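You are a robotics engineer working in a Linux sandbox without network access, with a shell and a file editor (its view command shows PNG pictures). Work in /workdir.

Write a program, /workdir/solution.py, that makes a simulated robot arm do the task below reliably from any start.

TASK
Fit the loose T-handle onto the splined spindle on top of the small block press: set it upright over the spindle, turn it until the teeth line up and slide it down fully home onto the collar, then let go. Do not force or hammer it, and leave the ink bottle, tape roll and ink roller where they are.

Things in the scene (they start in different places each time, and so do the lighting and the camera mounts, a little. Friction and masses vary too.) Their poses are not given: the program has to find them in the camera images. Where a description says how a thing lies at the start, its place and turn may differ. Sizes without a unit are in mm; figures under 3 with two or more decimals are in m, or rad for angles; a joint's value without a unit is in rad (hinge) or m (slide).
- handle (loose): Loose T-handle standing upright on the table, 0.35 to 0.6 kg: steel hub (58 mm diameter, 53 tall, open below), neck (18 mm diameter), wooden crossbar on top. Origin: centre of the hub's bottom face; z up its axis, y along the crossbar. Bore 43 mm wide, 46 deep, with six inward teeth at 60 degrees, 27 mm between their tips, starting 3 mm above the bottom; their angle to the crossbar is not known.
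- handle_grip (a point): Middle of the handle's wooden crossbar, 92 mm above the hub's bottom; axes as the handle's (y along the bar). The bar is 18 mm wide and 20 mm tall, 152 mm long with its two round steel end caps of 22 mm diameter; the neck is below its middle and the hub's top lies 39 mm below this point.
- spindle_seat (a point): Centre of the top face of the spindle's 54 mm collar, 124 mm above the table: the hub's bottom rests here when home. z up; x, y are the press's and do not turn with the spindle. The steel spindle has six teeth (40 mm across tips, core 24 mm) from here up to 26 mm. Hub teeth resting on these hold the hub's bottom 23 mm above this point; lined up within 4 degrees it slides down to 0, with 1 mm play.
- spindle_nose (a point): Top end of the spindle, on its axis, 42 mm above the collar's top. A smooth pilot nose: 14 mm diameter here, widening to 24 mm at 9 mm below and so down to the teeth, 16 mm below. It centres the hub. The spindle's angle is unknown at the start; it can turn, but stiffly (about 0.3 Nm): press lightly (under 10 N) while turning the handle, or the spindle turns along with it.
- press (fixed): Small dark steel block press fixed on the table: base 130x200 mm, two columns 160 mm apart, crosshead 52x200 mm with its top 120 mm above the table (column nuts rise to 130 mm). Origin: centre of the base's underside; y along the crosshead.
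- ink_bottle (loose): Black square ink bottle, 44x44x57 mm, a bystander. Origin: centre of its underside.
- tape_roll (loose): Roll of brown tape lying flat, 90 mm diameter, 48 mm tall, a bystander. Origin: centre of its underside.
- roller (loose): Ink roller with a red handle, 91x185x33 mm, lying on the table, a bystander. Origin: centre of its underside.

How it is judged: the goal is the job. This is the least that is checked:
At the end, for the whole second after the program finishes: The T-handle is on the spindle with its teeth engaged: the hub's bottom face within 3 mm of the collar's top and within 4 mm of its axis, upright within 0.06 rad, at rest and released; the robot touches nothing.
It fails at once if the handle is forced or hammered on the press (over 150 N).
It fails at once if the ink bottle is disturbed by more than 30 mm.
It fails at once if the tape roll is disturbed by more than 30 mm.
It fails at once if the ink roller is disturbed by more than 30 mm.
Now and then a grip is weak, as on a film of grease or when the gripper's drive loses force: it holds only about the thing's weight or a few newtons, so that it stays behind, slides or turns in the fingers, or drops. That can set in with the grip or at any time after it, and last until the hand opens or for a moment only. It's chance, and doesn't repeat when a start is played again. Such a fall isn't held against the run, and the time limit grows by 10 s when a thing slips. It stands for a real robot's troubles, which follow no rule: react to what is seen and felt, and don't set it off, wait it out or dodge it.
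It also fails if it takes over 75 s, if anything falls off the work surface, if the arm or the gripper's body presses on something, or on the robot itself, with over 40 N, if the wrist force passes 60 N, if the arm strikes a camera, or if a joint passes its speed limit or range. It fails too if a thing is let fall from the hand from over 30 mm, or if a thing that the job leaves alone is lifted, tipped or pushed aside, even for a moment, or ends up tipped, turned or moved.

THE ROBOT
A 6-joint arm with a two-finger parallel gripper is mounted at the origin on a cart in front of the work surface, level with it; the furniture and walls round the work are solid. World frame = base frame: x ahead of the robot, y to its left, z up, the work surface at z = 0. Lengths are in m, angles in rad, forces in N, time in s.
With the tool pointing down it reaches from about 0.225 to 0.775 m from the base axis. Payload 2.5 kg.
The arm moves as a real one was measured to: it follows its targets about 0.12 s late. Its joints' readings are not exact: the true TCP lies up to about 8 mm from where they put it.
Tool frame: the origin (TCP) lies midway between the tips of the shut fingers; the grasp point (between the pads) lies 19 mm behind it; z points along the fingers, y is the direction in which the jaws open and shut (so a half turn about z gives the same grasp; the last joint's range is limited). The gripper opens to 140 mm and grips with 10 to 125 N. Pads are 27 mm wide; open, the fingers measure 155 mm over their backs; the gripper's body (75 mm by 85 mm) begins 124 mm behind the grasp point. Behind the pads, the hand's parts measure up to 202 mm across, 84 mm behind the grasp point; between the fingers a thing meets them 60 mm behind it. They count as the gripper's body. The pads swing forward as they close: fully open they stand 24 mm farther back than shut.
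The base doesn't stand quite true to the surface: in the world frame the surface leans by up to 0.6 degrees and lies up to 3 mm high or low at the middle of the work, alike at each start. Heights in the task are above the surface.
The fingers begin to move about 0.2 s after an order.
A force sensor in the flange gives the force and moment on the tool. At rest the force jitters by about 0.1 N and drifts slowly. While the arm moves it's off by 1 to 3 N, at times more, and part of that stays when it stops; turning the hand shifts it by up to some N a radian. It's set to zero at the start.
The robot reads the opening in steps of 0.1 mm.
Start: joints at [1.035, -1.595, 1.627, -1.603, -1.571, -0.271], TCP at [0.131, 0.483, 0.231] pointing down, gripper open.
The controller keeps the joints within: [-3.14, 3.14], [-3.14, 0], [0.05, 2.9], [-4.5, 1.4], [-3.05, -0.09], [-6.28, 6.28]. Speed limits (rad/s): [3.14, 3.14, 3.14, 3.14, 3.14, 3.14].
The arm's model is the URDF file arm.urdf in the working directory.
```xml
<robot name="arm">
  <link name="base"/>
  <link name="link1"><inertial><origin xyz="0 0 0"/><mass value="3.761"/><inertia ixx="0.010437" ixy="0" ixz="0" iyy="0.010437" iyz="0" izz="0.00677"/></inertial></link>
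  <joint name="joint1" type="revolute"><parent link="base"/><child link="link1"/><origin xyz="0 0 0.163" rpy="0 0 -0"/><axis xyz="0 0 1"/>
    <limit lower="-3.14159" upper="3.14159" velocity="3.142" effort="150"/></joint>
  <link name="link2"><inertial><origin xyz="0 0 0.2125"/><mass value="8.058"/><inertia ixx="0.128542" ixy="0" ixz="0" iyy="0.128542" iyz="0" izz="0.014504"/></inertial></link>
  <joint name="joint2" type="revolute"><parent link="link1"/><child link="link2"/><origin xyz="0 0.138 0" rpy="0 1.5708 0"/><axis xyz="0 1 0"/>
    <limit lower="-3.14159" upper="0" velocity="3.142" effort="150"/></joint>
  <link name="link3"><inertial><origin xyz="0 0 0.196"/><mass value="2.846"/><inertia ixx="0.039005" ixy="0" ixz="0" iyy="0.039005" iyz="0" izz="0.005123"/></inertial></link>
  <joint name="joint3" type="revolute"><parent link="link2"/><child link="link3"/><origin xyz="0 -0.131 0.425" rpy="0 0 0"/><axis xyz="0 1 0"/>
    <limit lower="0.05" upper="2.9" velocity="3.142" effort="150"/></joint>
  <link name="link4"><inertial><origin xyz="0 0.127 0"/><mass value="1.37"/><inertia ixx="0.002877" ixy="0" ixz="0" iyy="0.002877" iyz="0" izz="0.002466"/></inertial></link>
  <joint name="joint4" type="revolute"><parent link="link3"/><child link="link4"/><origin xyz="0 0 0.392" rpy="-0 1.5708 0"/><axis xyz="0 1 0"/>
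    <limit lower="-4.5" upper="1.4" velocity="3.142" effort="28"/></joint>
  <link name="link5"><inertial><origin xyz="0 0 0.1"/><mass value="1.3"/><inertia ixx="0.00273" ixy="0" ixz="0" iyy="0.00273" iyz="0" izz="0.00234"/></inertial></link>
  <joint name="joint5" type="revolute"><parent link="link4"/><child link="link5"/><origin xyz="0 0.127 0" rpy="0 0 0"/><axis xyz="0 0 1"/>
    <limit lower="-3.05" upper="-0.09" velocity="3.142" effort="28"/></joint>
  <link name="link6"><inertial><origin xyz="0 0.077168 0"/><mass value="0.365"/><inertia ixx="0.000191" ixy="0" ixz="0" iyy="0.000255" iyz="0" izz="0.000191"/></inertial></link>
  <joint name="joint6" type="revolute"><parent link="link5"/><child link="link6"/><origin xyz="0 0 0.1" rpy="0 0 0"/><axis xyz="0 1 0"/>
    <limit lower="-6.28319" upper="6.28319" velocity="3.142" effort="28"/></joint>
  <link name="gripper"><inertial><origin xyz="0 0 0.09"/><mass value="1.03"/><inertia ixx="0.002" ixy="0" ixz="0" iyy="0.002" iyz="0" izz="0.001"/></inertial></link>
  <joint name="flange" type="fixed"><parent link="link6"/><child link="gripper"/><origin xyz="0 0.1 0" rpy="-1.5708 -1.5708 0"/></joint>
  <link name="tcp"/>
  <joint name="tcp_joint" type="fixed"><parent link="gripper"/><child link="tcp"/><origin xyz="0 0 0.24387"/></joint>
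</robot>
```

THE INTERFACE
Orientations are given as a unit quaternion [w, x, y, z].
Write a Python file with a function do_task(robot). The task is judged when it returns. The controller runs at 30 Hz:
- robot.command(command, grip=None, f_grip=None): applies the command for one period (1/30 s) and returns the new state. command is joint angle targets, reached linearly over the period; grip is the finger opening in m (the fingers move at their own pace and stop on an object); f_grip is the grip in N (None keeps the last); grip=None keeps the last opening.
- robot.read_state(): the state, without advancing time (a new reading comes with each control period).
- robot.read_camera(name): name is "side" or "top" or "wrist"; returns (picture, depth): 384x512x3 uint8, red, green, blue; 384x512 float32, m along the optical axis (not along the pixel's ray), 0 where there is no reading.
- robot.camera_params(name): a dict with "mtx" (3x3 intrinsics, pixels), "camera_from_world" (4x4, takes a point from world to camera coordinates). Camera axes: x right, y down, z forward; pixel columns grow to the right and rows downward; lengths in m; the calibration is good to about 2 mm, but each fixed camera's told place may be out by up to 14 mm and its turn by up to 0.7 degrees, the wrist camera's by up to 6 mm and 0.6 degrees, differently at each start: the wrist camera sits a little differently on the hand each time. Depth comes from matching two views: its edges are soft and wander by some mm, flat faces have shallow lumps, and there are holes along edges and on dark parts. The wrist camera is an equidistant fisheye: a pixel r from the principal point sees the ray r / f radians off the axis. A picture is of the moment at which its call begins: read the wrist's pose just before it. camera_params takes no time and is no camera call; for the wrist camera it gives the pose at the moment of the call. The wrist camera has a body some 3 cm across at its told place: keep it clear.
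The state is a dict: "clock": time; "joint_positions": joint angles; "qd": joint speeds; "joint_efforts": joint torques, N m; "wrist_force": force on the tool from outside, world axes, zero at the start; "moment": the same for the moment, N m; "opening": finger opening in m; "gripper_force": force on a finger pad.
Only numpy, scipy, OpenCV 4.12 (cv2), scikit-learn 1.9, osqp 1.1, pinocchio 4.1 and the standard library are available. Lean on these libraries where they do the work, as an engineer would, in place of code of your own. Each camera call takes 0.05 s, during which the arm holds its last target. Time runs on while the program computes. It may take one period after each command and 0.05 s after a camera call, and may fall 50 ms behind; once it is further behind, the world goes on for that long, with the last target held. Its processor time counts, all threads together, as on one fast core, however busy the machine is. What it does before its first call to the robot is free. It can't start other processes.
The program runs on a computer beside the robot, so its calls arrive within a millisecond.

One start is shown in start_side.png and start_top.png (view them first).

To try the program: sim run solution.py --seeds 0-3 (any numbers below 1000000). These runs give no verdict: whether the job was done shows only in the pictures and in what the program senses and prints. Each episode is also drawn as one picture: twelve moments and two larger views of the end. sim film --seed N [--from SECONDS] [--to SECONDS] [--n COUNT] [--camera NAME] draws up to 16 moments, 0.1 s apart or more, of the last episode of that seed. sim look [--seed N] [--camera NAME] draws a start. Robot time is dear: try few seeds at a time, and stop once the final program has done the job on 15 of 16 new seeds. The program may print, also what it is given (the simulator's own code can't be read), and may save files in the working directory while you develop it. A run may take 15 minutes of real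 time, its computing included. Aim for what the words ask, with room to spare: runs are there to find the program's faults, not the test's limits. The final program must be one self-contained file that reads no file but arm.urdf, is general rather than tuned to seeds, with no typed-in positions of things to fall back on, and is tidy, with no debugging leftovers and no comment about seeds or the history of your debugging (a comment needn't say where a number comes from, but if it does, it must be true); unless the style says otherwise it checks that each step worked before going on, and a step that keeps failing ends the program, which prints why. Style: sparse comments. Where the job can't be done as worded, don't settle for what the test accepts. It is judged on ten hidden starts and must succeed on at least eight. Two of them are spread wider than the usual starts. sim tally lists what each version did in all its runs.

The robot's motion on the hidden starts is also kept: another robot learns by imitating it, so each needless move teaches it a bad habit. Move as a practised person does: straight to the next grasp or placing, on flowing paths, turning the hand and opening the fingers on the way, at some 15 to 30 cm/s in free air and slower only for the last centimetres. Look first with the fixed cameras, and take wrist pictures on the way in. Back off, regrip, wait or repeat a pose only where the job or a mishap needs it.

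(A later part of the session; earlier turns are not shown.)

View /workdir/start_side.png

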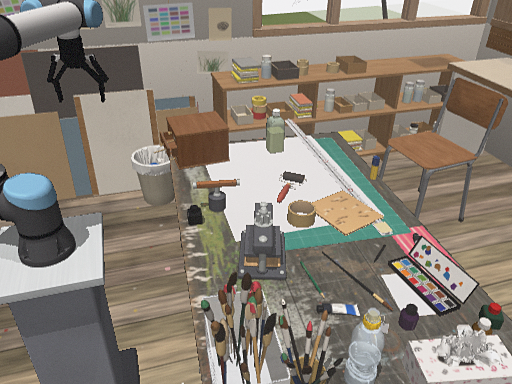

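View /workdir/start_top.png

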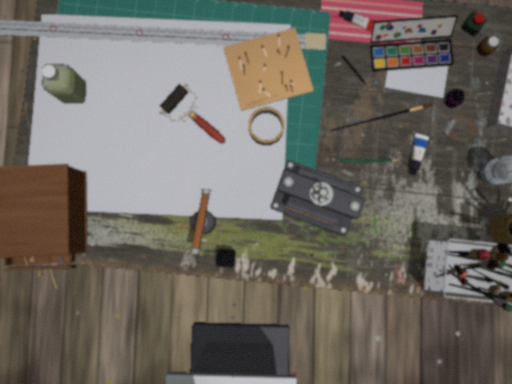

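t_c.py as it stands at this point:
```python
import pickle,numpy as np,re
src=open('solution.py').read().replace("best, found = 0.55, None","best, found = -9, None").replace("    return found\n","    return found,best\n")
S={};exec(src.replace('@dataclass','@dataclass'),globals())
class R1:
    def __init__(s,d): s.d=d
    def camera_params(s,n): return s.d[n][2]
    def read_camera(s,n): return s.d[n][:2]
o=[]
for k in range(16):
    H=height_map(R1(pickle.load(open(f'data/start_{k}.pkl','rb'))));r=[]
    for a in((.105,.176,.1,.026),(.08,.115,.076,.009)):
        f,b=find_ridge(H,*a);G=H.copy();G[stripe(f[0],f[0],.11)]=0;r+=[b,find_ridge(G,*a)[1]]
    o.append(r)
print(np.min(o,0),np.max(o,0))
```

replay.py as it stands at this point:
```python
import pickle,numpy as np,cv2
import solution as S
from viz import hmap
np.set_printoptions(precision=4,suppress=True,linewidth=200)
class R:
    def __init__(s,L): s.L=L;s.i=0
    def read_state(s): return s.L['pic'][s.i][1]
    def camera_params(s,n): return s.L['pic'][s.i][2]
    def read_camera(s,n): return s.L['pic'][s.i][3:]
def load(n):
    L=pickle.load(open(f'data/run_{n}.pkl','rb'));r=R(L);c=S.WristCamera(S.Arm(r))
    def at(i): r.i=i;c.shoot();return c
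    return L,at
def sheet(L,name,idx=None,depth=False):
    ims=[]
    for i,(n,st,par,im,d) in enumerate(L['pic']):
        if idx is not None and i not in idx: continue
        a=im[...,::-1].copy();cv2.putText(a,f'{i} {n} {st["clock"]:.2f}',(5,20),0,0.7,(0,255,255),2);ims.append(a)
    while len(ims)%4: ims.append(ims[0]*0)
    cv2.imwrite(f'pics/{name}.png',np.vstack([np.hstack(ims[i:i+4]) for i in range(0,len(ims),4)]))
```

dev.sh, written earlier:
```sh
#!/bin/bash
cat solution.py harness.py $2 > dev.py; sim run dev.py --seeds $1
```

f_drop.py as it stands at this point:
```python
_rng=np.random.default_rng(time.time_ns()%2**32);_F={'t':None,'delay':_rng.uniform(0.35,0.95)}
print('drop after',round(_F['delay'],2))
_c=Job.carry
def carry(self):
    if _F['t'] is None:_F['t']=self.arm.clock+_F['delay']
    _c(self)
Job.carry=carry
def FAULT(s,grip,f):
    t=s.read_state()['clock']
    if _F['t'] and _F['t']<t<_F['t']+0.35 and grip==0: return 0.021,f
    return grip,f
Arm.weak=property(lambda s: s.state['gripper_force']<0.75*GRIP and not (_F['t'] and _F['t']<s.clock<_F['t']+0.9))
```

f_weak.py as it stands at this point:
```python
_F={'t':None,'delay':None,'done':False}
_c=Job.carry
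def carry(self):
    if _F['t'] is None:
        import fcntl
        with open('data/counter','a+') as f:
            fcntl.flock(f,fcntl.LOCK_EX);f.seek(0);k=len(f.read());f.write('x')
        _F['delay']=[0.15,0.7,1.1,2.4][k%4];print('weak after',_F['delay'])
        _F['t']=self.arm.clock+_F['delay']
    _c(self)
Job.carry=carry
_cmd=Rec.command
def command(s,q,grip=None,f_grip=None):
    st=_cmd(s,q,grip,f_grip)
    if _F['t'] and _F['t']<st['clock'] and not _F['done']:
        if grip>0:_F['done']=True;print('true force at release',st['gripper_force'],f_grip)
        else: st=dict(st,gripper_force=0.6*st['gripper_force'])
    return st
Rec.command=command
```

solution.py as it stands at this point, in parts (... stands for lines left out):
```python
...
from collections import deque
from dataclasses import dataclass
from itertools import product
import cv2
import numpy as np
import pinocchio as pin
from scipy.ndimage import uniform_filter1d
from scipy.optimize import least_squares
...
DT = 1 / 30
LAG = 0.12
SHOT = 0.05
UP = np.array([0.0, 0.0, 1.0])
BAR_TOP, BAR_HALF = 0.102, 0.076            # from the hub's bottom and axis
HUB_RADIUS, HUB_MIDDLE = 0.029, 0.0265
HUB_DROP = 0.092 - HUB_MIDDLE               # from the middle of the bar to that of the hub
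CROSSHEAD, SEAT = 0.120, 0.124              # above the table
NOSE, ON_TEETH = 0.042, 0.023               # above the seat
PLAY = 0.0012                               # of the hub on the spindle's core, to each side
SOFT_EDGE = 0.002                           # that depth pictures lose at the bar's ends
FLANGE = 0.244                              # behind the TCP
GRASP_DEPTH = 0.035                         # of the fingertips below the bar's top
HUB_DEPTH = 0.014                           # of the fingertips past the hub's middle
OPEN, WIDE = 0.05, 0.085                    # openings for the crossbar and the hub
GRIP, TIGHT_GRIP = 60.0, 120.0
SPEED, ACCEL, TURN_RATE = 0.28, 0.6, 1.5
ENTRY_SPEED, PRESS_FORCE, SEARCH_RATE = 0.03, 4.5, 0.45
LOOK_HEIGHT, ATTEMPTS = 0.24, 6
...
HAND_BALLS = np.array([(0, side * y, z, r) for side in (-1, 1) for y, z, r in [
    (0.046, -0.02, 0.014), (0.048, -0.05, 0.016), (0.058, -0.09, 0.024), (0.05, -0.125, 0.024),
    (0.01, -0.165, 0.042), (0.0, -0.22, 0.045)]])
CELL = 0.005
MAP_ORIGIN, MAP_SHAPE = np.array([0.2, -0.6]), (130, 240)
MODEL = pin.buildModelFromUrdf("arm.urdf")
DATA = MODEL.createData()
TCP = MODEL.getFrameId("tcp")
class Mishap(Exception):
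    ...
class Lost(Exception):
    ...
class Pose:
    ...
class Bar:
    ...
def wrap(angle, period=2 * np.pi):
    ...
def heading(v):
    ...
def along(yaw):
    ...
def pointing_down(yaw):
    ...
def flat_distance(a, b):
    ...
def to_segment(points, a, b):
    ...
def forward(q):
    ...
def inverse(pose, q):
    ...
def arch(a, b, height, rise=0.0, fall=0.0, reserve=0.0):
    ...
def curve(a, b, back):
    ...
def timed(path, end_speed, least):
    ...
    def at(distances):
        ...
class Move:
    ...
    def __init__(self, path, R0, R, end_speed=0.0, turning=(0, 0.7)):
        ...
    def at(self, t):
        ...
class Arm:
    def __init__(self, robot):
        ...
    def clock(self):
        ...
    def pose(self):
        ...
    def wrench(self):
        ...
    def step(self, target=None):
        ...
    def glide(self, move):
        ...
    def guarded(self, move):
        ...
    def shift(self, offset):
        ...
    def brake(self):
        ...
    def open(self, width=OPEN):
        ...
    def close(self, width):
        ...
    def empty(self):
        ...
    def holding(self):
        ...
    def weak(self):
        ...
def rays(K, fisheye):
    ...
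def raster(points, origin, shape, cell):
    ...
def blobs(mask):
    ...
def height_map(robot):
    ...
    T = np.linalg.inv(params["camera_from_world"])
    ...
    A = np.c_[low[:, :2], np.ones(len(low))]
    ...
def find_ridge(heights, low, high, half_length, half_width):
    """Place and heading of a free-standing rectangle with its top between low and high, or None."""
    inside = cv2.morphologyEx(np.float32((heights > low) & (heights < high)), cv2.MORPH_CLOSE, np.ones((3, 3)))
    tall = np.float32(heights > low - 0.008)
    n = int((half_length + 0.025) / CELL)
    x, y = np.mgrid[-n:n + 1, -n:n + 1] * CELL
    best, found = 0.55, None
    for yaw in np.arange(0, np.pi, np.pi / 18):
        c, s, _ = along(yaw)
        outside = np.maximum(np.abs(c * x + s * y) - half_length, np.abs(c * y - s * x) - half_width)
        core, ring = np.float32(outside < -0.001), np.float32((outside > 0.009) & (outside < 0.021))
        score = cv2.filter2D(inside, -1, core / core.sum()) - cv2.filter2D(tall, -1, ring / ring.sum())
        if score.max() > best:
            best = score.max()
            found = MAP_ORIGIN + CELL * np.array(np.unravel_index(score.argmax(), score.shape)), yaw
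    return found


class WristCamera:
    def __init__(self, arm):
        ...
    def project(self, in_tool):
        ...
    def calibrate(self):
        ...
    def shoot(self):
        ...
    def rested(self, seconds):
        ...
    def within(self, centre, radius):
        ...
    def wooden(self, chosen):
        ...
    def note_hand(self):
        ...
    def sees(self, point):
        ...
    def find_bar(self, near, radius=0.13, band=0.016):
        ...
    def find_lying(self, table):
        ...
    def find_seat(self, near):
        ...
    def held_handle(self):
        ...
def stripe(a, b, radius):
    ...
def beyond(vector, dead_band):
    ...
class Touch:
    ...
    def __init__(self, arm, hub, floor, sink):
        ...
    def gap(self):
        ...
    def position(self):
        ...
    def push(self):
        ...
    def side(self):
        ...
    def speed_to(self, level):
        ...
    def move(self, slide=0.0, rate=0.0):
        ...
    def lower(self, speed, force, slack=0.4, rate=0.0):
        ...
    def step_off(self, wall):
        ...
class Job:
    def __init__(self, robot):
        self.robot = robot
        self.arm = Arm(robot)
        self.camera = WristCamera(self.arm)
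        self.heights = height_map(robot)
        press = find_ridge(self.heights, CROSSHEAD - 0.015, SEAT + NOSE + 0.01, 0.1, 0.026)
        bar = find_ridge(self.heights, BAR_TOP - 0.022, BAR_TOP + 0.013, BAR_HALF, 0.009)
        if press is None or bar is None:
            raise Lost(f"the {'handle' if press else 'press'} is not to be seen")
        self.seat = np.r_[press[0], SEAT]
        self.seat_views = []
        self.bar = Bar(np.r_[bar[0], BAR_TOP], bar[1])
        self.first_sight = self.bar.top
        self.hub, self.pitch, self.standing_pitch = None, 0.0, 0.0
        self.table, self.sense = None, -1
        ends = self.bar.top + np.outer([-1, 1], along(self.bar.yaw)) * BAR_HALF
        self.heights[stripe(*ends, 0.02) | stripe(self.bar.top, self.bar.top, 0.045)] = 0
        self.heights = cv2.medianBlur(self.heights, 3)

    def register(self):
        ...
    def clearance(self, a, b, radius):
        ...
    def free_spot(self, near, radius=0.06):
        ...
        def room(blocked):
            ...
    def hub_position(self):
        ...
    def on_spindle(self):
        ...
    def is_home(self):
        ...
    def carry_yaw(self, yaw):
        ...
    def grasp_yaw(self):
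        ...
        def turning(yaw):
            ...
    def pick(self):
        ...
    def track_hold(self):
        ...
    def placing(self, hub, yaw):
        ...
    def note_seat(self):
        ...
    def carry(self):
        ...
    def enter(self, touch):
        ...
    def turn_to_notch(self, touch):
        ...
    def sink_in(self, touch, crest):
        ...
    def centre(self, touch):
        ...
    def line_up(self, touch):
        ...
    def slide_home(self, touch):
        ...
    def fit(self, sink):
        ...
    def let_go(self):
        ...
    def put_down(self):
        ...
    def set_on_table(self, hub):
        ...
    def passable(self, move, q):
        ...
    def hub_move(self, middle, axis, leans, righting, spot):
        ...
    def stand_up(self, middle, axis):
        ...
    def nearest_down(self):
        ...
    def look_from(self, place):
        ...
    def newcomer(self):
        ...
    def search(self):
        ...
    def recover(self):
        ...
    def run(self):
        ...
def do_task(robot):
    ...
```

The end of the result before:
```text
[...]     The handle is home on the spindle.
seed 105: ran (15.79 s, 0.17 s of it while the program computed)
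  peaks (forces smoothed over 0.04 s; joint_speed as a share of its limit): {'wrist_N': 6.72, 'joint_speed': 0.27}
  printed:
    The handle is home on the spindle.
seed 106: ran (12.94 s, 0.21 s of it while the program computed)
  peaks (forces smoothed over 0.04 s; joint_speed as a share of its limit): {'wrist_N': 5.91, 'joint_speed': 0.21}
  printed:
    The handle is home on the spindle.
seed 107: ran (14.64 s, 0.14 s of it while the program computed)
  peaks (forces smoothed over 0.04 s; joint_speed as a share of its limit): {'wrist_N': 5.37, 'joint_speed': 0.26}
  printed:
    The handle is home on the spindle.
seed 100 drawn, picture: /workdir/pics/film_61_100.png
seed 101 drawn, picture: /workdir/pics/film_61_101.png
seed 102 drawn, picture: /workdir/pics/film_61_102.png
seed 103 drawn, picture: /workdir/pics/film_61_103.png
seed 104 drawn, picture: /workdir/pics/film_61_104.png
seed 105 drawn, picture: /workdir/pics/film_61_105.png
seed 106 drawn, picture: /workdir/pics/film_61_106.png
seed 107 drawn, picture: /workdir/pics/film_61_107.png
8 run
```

```bash
cd /workdir; cat > ends.py <<'E'
import cv2,sys,numpy as np,glob
ims=[]
for f in sys.argv[1:]:
    a=cv2.imread(f);h=225
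    side=cv2.resize(a[450:675,900:1200][20:170,60:240],None,fx=2.5,fy=2.5,interpolation=cv2.INTER_CUBIC)
    cv2.putText(side,f.split('_')[-1][:-4],(5,25),0,.9,(0,255,255),2);ims.append(side)
while len(ims)%4: ims.append(ims[0]*0)
cv2.imwrite('pics/z.png',np.vstack([np.hstack(ims[i:i+4]) for i in range(0,len(ims),4)]))
E
python3 ends.py pics/film_61_10*.png; sim film --seed 101 --from 3.5 --to 8 --n 16 --camera wrist
```

View /workdir/pics/z.png

```text
picture: /workdir/pics/part_1_101.png
```

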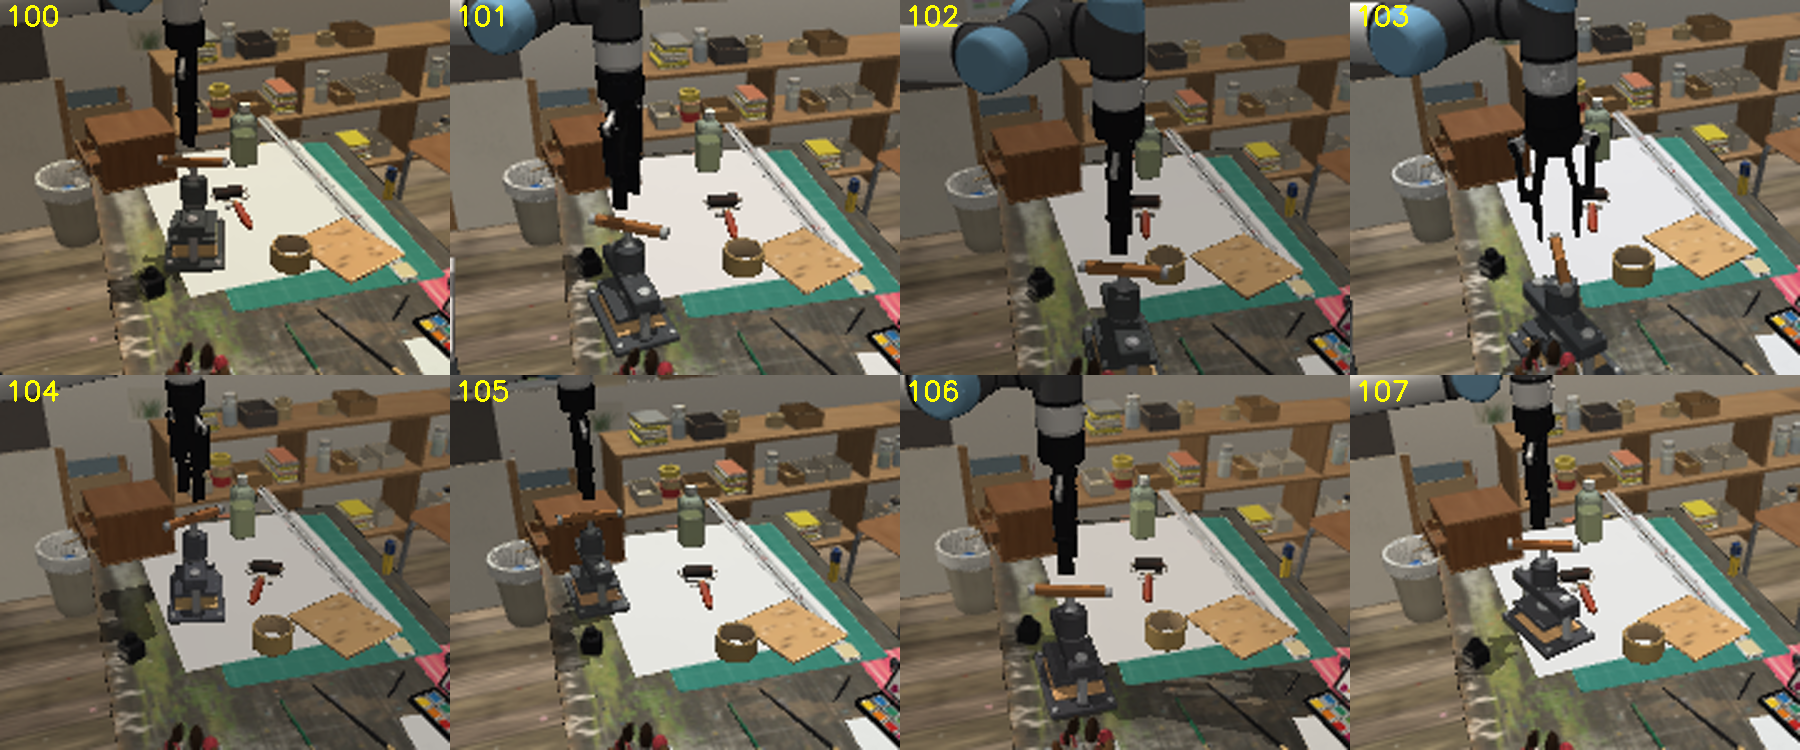

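```bash
cd /workdir; sed -i 's/CROSSHEAD - 0.015, SEAT + NOSE + 0.01, 0.1, 0.026/CROSSHEAD - 0.015, CROSSHEAD + 0.022, 0.1, 0.026/; s/best, found = 0.55, None/best, found = 0.5, None/' solution.py; sed -i 's/0.55, None"/0.5, None"/; s/(.105,.176,/(.105,.142,/' t_c.py; OPENBLAS_NUM_THREADS=1 python3 t_c.py
python3 - <<'E'
s=open('f_drop.py').read()
s=s.replace("print('drop after'","""import fcntl
with open('data/counter2','a+') as f:
    fcntl.flock(f,fcntl.LOCK_EX);f.seek(0);k=len(f.read());f.write('x')
_F['delay']=[0.02,0.25,0.6][k%3]
print('drop after'""")
open('f_drop.py','w').write(s)
E
for s in 101 104 27; do ./dev.sh $s-$s f_drop.py; done
```

```text
[0.79771805 0.14614925 0.8105264  0.13270678] [0.8765743  0.31757918 0.94736844 0.2607527 ]
seed 101: ran (16.62 s, 0.15 s of it while the program computed)
  peaks (forces smoothed over 0.04 s; joint_speed as a share of its limit): {'wrist_N': 5.53, 'joint_speed': 0.54}
  printed:
    drop after 0.02
    At 4.7 s the grip has gone weak.
    final [ 1.  -1.4 -0.6] views 3 mount [2.1 0.2 1.8]
    The handle is home on the spindle.
    data/run_9695929901.pkl end 15.3 | pick@0.2 carry@4.2 put_down@4.8 recover@4.7 pick@5.7 carry@6.8 enter@10.0 turn_to_notch@11.3 sink_in@12.4 slide_home@12.6 fit@9.8 let_go@13.9
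seed 101 drawn, picture: /workdir/pics/film_62_101.png
1 run
seed 104: ran (19.42 s, 0.12 s of it while the program computed)
  peaks (forces smoothed over 0.04 s; joint_speed as a share of its limit): {'wrist_N': 5.92, 'joint_speed': 0.27}
  printed:
    drop after 0.25
    At 5.9 s the handle has slipped out.
    final [ 0.5  1.5 -1.4] views 2 mount [2.3 1.7 0.6]
    The handle is home on the spindle.
    data/run_9741075540.pkl end 18.1 | pick@0.2 carry@5.0 search@6.5 recover@5.9 pick@6.7 carry@8.7 enter@11.8 turn_to_notch@13.2 sink_in@14.9 slide_home@15.1 fit@11.6 let_go@16.6
seed 104 drawn, picture: /workdir/pics/film_63_104.png
1 run
seed 27: ran (7.94 s, 0.07 s of it while the program computed)
  peaks (forces smoothed over 0.04 s; joint_speed as a share of its limit): {'wrist_N': 7.49, 'joint_speed': 0.2}
  printed:
    drop after 0.6
    At 4.8 s the handle has slipped out.
    Giving up: the handle cannot be found.
    data/run_9771800135.pkl end 6.6 | pick@0.2 carry@3.5
seed 27 drawn, picture: /workdir/pics/film_64_27.png
1 run
```

```bash
cd /workdir; python3 - <<'E'
from replay import *
L,at=load(9771800135);sheet(L,'z',range(5,20))
E
```

View /workdir/pics/z.png

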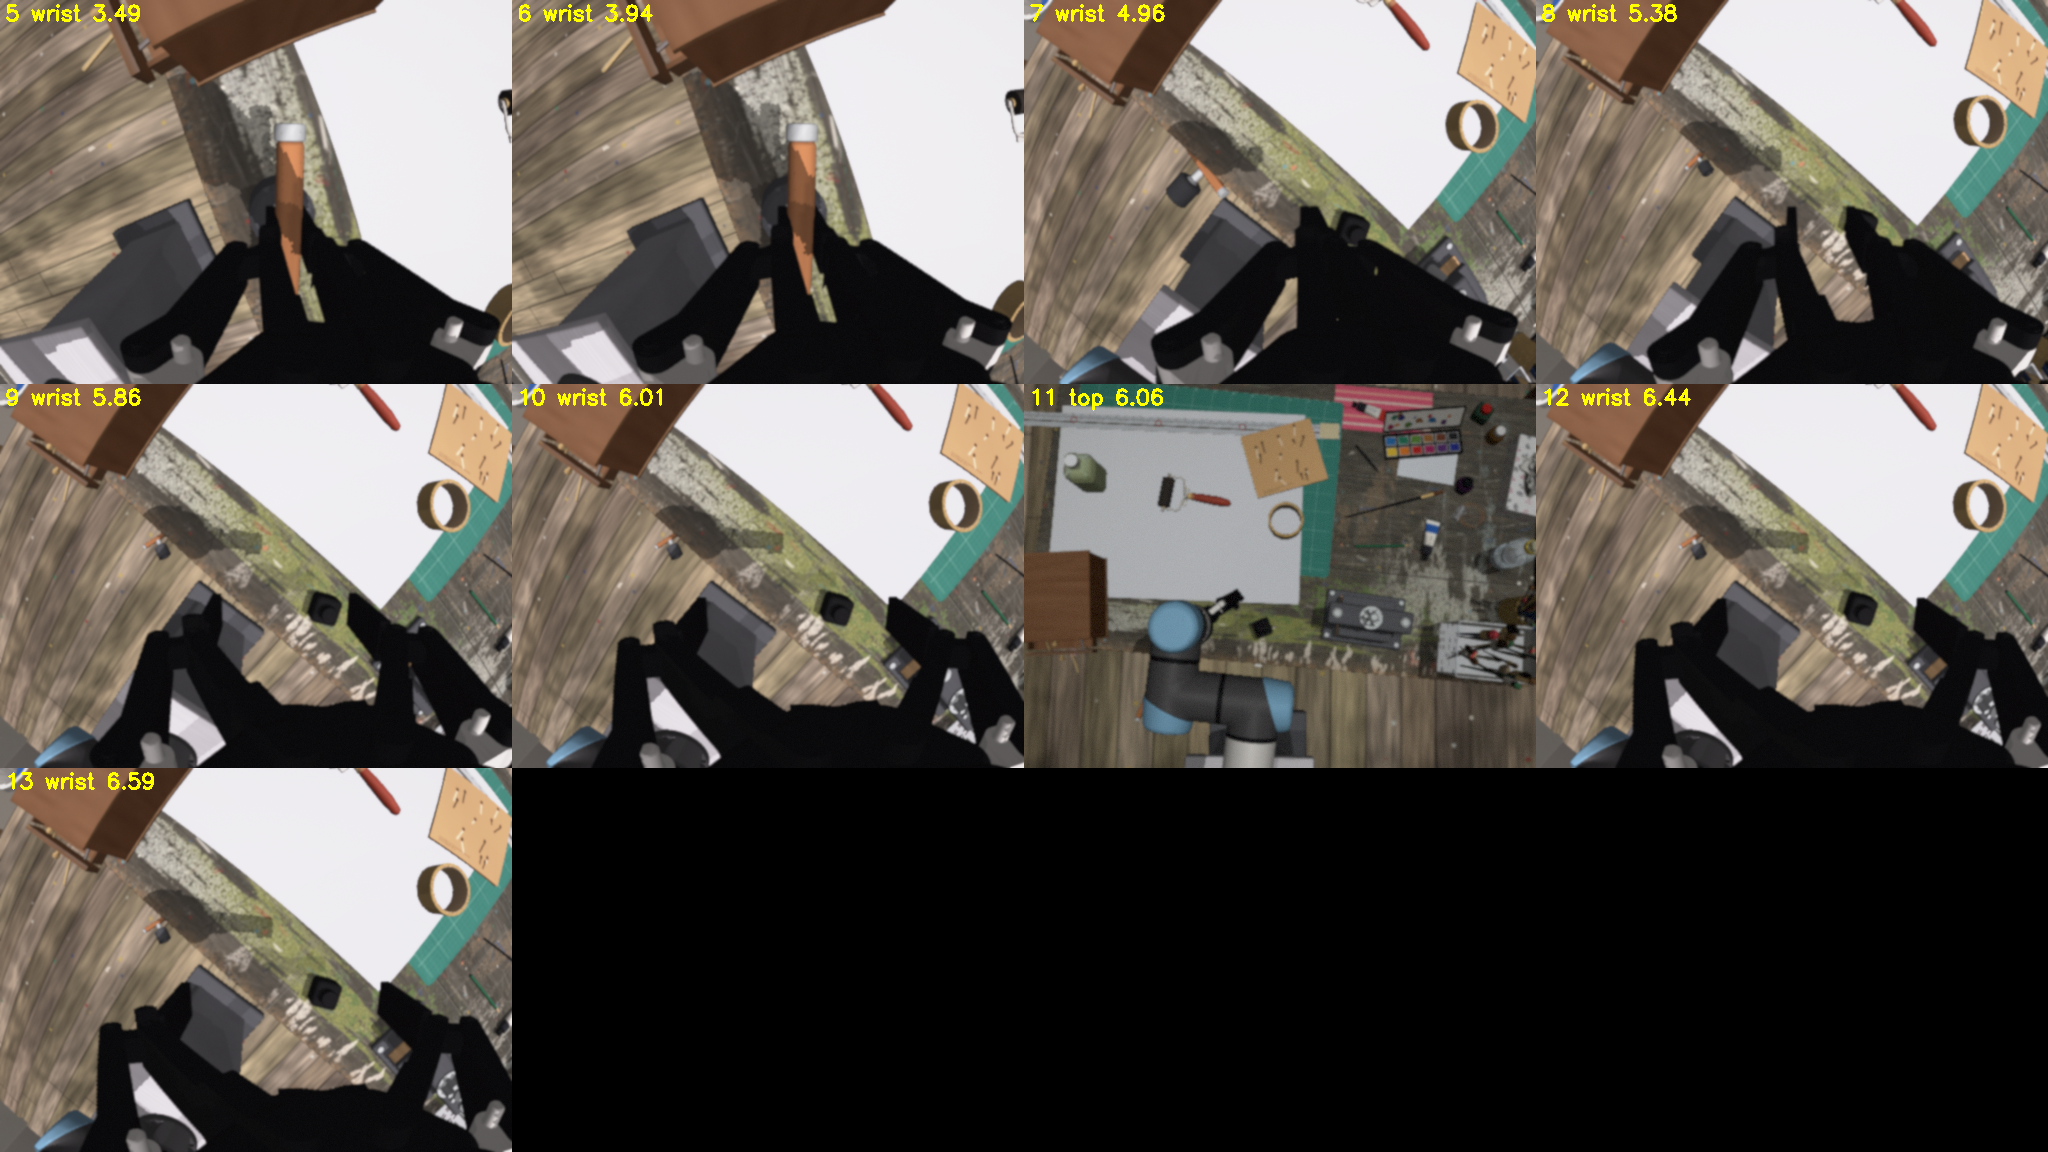

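```bash
cd /workdir; md5sum solution.py; sim run solution.py --seeds 200-207 | grep -v -e drawn -e printed; sim run solution.py --seeds 208-215 | grep -v -e drawn -e printed; python3 ends.py $(ls pics/film_*_2[01][0-9].png | sort -t_ -k3)
```

View /workdir/pics/z.png

```text
185a04eb40d556133682e5e6a99d2952  solution.py
seed 200: ran (15.35 s, 0.08 s of it while the program computed)
  peaks (forces smoothed over 0.04 s; joint_speed as a share of its limit): {'wrist_N': 6.08, 'joint_speed': 0.41}
    The handle is home on the spindle.
seed 201: ran (15.59 s, 0.26 s of it while the program computed)
  peaks (forces smoothed over 0.04 s; joint_speed as a share of its limit): {'wrist_N': 5.47, 'joint_speed': 0.39}
    The handle is home on the spindle.
seed 202: ran (14.72 s, 0.16 s of it while the program computed)
  peaks (forces smoothed over 0.04 s; joint_speed as a share of its limit): {'wrist_N': 6.97, 'joint_speed': 0.42}
    The handle is home on the spindle.
seed 203: ran (16.04 s, 0.07 s of it while the program computed)
  peaks (forces smoothed over 0.04 s; joint_speed as a share of its limit): {'wrist_N': 7.95, 'joint_speed': 0.33}
    At 4.6 s the grip has gone weak.
    The handle is home on the spindle.
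seed 204: ran (15.66 s, 0.14 s of it while the program computed)
  peaks (forces smoothed over 0.04 s; joint_speed as a share of its limit): {'wrist_N': 6.78, 'joint_speed': 0.26}
    The handle is home on the spindle.
seed 205: ran (14.7 s, 0.15 s of it while the program computed)
  peaks (forces smoothed over 0.04 s; joint_speed as a share of its limit): {'wrist_N': 7.5, 'joint_speed': 0.26}
    The handle is home on the spindle.
seed 206: ran (15.77 s, 0.15 s of it while the program computed)
  peaks (forces smoothed over 0.04 s; joint_speed as a share of its limit): {'wrist_N': 6.0, 'joint_speed': 0.24}
    The handle is home on the spindle.
seed 207: ran (16.26 s, 0.16 s of it while the program computed)
  peaks (forces smoothed over 0.04 s; joint_speed as a share of its limit): {'wrist_N': 5.54, 'joint_speed': 0.42}
    At 4.8 s the grip has gone weak.
    The handle is home on the spindle.
8 run
seed 208: ran (13.97 s, 0.17 s of it while the program computed)
  peaks (forces smoothed over 0.04 s; joint_speed as a share of its limit): {'wrist_N': 6.53, 'joint_speed': 0.35}
    The handle is home on the spindle.
seed 209: ran (12.86 s, 0.17 s of it while the program computed)
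  peaks (forces smoothed over 0.04 s; joint_speed as a share of its limit): {'wrist_N': 6.79, 'joint_speed': 0.38}
    The handle is home on the spindle.
seed 210: ran (13.42 s, 0.17 s of it while the program computed)
  peaks (forces smoothed over 0.04 s; joint_speed as a share of its limit): {'wrist_N': 6.4, 'joint_speed': 0.21}
    The handle is home on the spindle.
seed 211: ran (13.64 s, 0.16 s of it while the program computed)
  peaks (forces smoothed over 0.04 s; joint_speed as a share of its limit): {'wrist_N': 5.93, 'joint_speed': 0.27}
    The handle is home on the spindle.
seed 212: ran (13.03 s, 0.23 s of it while the program computed)
  peaks (forces smoothed over 0.04 s; joint_speed as a share of its limit): {'wrist_N': 5.96, 'joint_speed': 0.21}
    The handle is home on the spindle.
seed 213: ran (14.24 s, 0.12 s of it while the program computed)
  peaks (forces smoothed over 0.04 s; joint_speed as a share of its limit): {'wrist_N': 7.54, 'joint_speed': 0.32}
    The handle is home on the spindle.
seed 214: ran (16.75 s, 0.17 s of it while the program computed)
  peaks (forces smoothed over 0.04 s; joint_speed as a share of its limit): {'wrist_N': 7.3, 'joint_speed': 0.25}
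    At 5.5 s the grip has gone weak.
    The handle is home on the spindle.
seed 215: ran (14.35 s, 0.17 s of it while the program computed)
  peaks (forces smoothed over 0.04 s; joint_speed as a share of its limit): {'wrist_N': 6.86, 'joint_speed': 0.31}
    The handle is home on the spindle.
8 run
```

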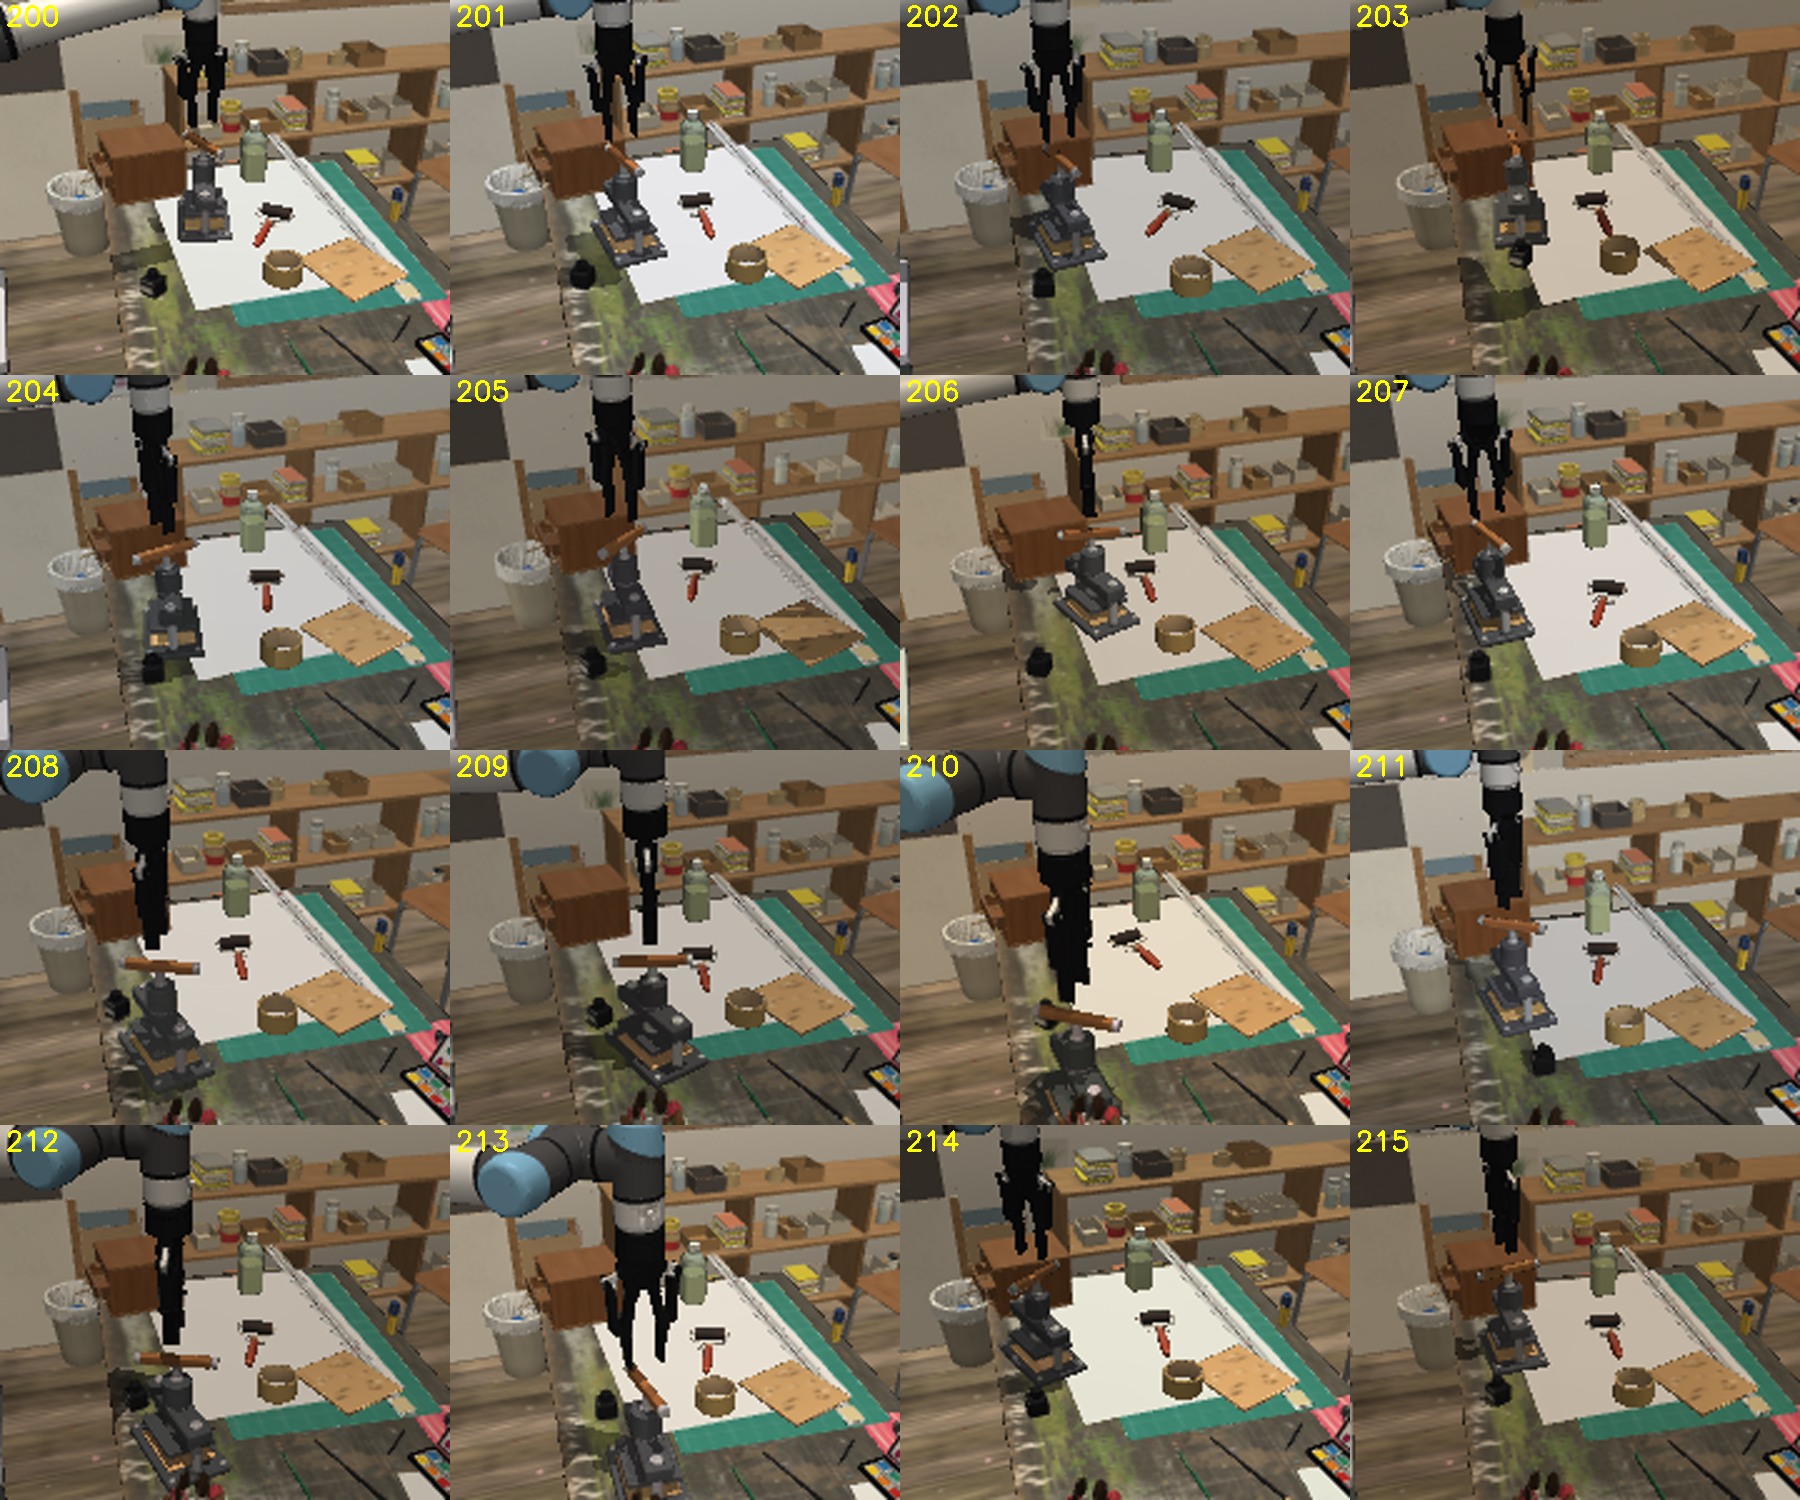

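```bash
cd /workdir; mkdir -p dev && mv probe*.py t_*.py f_*.py harness.py dev.py dev.sh show.py st.py kin.py viz.py coarse.py replay.py ends.py data dev/; rm -rf __pycache__; md5sum solution.py; grep -n -i -E "seed|debug|pickle|open\(['\"]" solution.py; sim tally | tail -6; ls
```

```text
185a04eb40d556133682e5e6a99d2952  solution.py
version 9, dev.py: 4 runs, on seeds 26-29; peak wrist force 27 N, highest fall 506 mm, largest shift of a thing to be left alone 0 mm
version 10, dev.py: 6 runs, on seeds 30-35; peak wrist force 7 N, highest fall 0 mm, largest shift of a thing to be left alone 0 mm
version 11, dev.py: 4 runs, on seeds 36-39; peak wrist force 8 N, highest fall 11 mm, largest shift of a thing to be left alone 0 mm
version 12, solution.py: 8 runs, on seeds 100-107; peak wrist force 8 N, highest fall 0 mm, largest shift of a thing to be left alone 0 mm
version 13, dev.py: 3 runs, on seeds 27,101,104; peak wrist force 8 N, highest fall 587 mm, largest shift of a thing to be left alone 0 mm
version 14, solution.py as it stands: 16 runs, on seeds 200-215; peak wrist force 8 N, highest fall 0 mm, largest shift of a thing to be left alone 0 mm
arm.urdf
dev
pics
solution.py
start_side.png
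start_top.png
```

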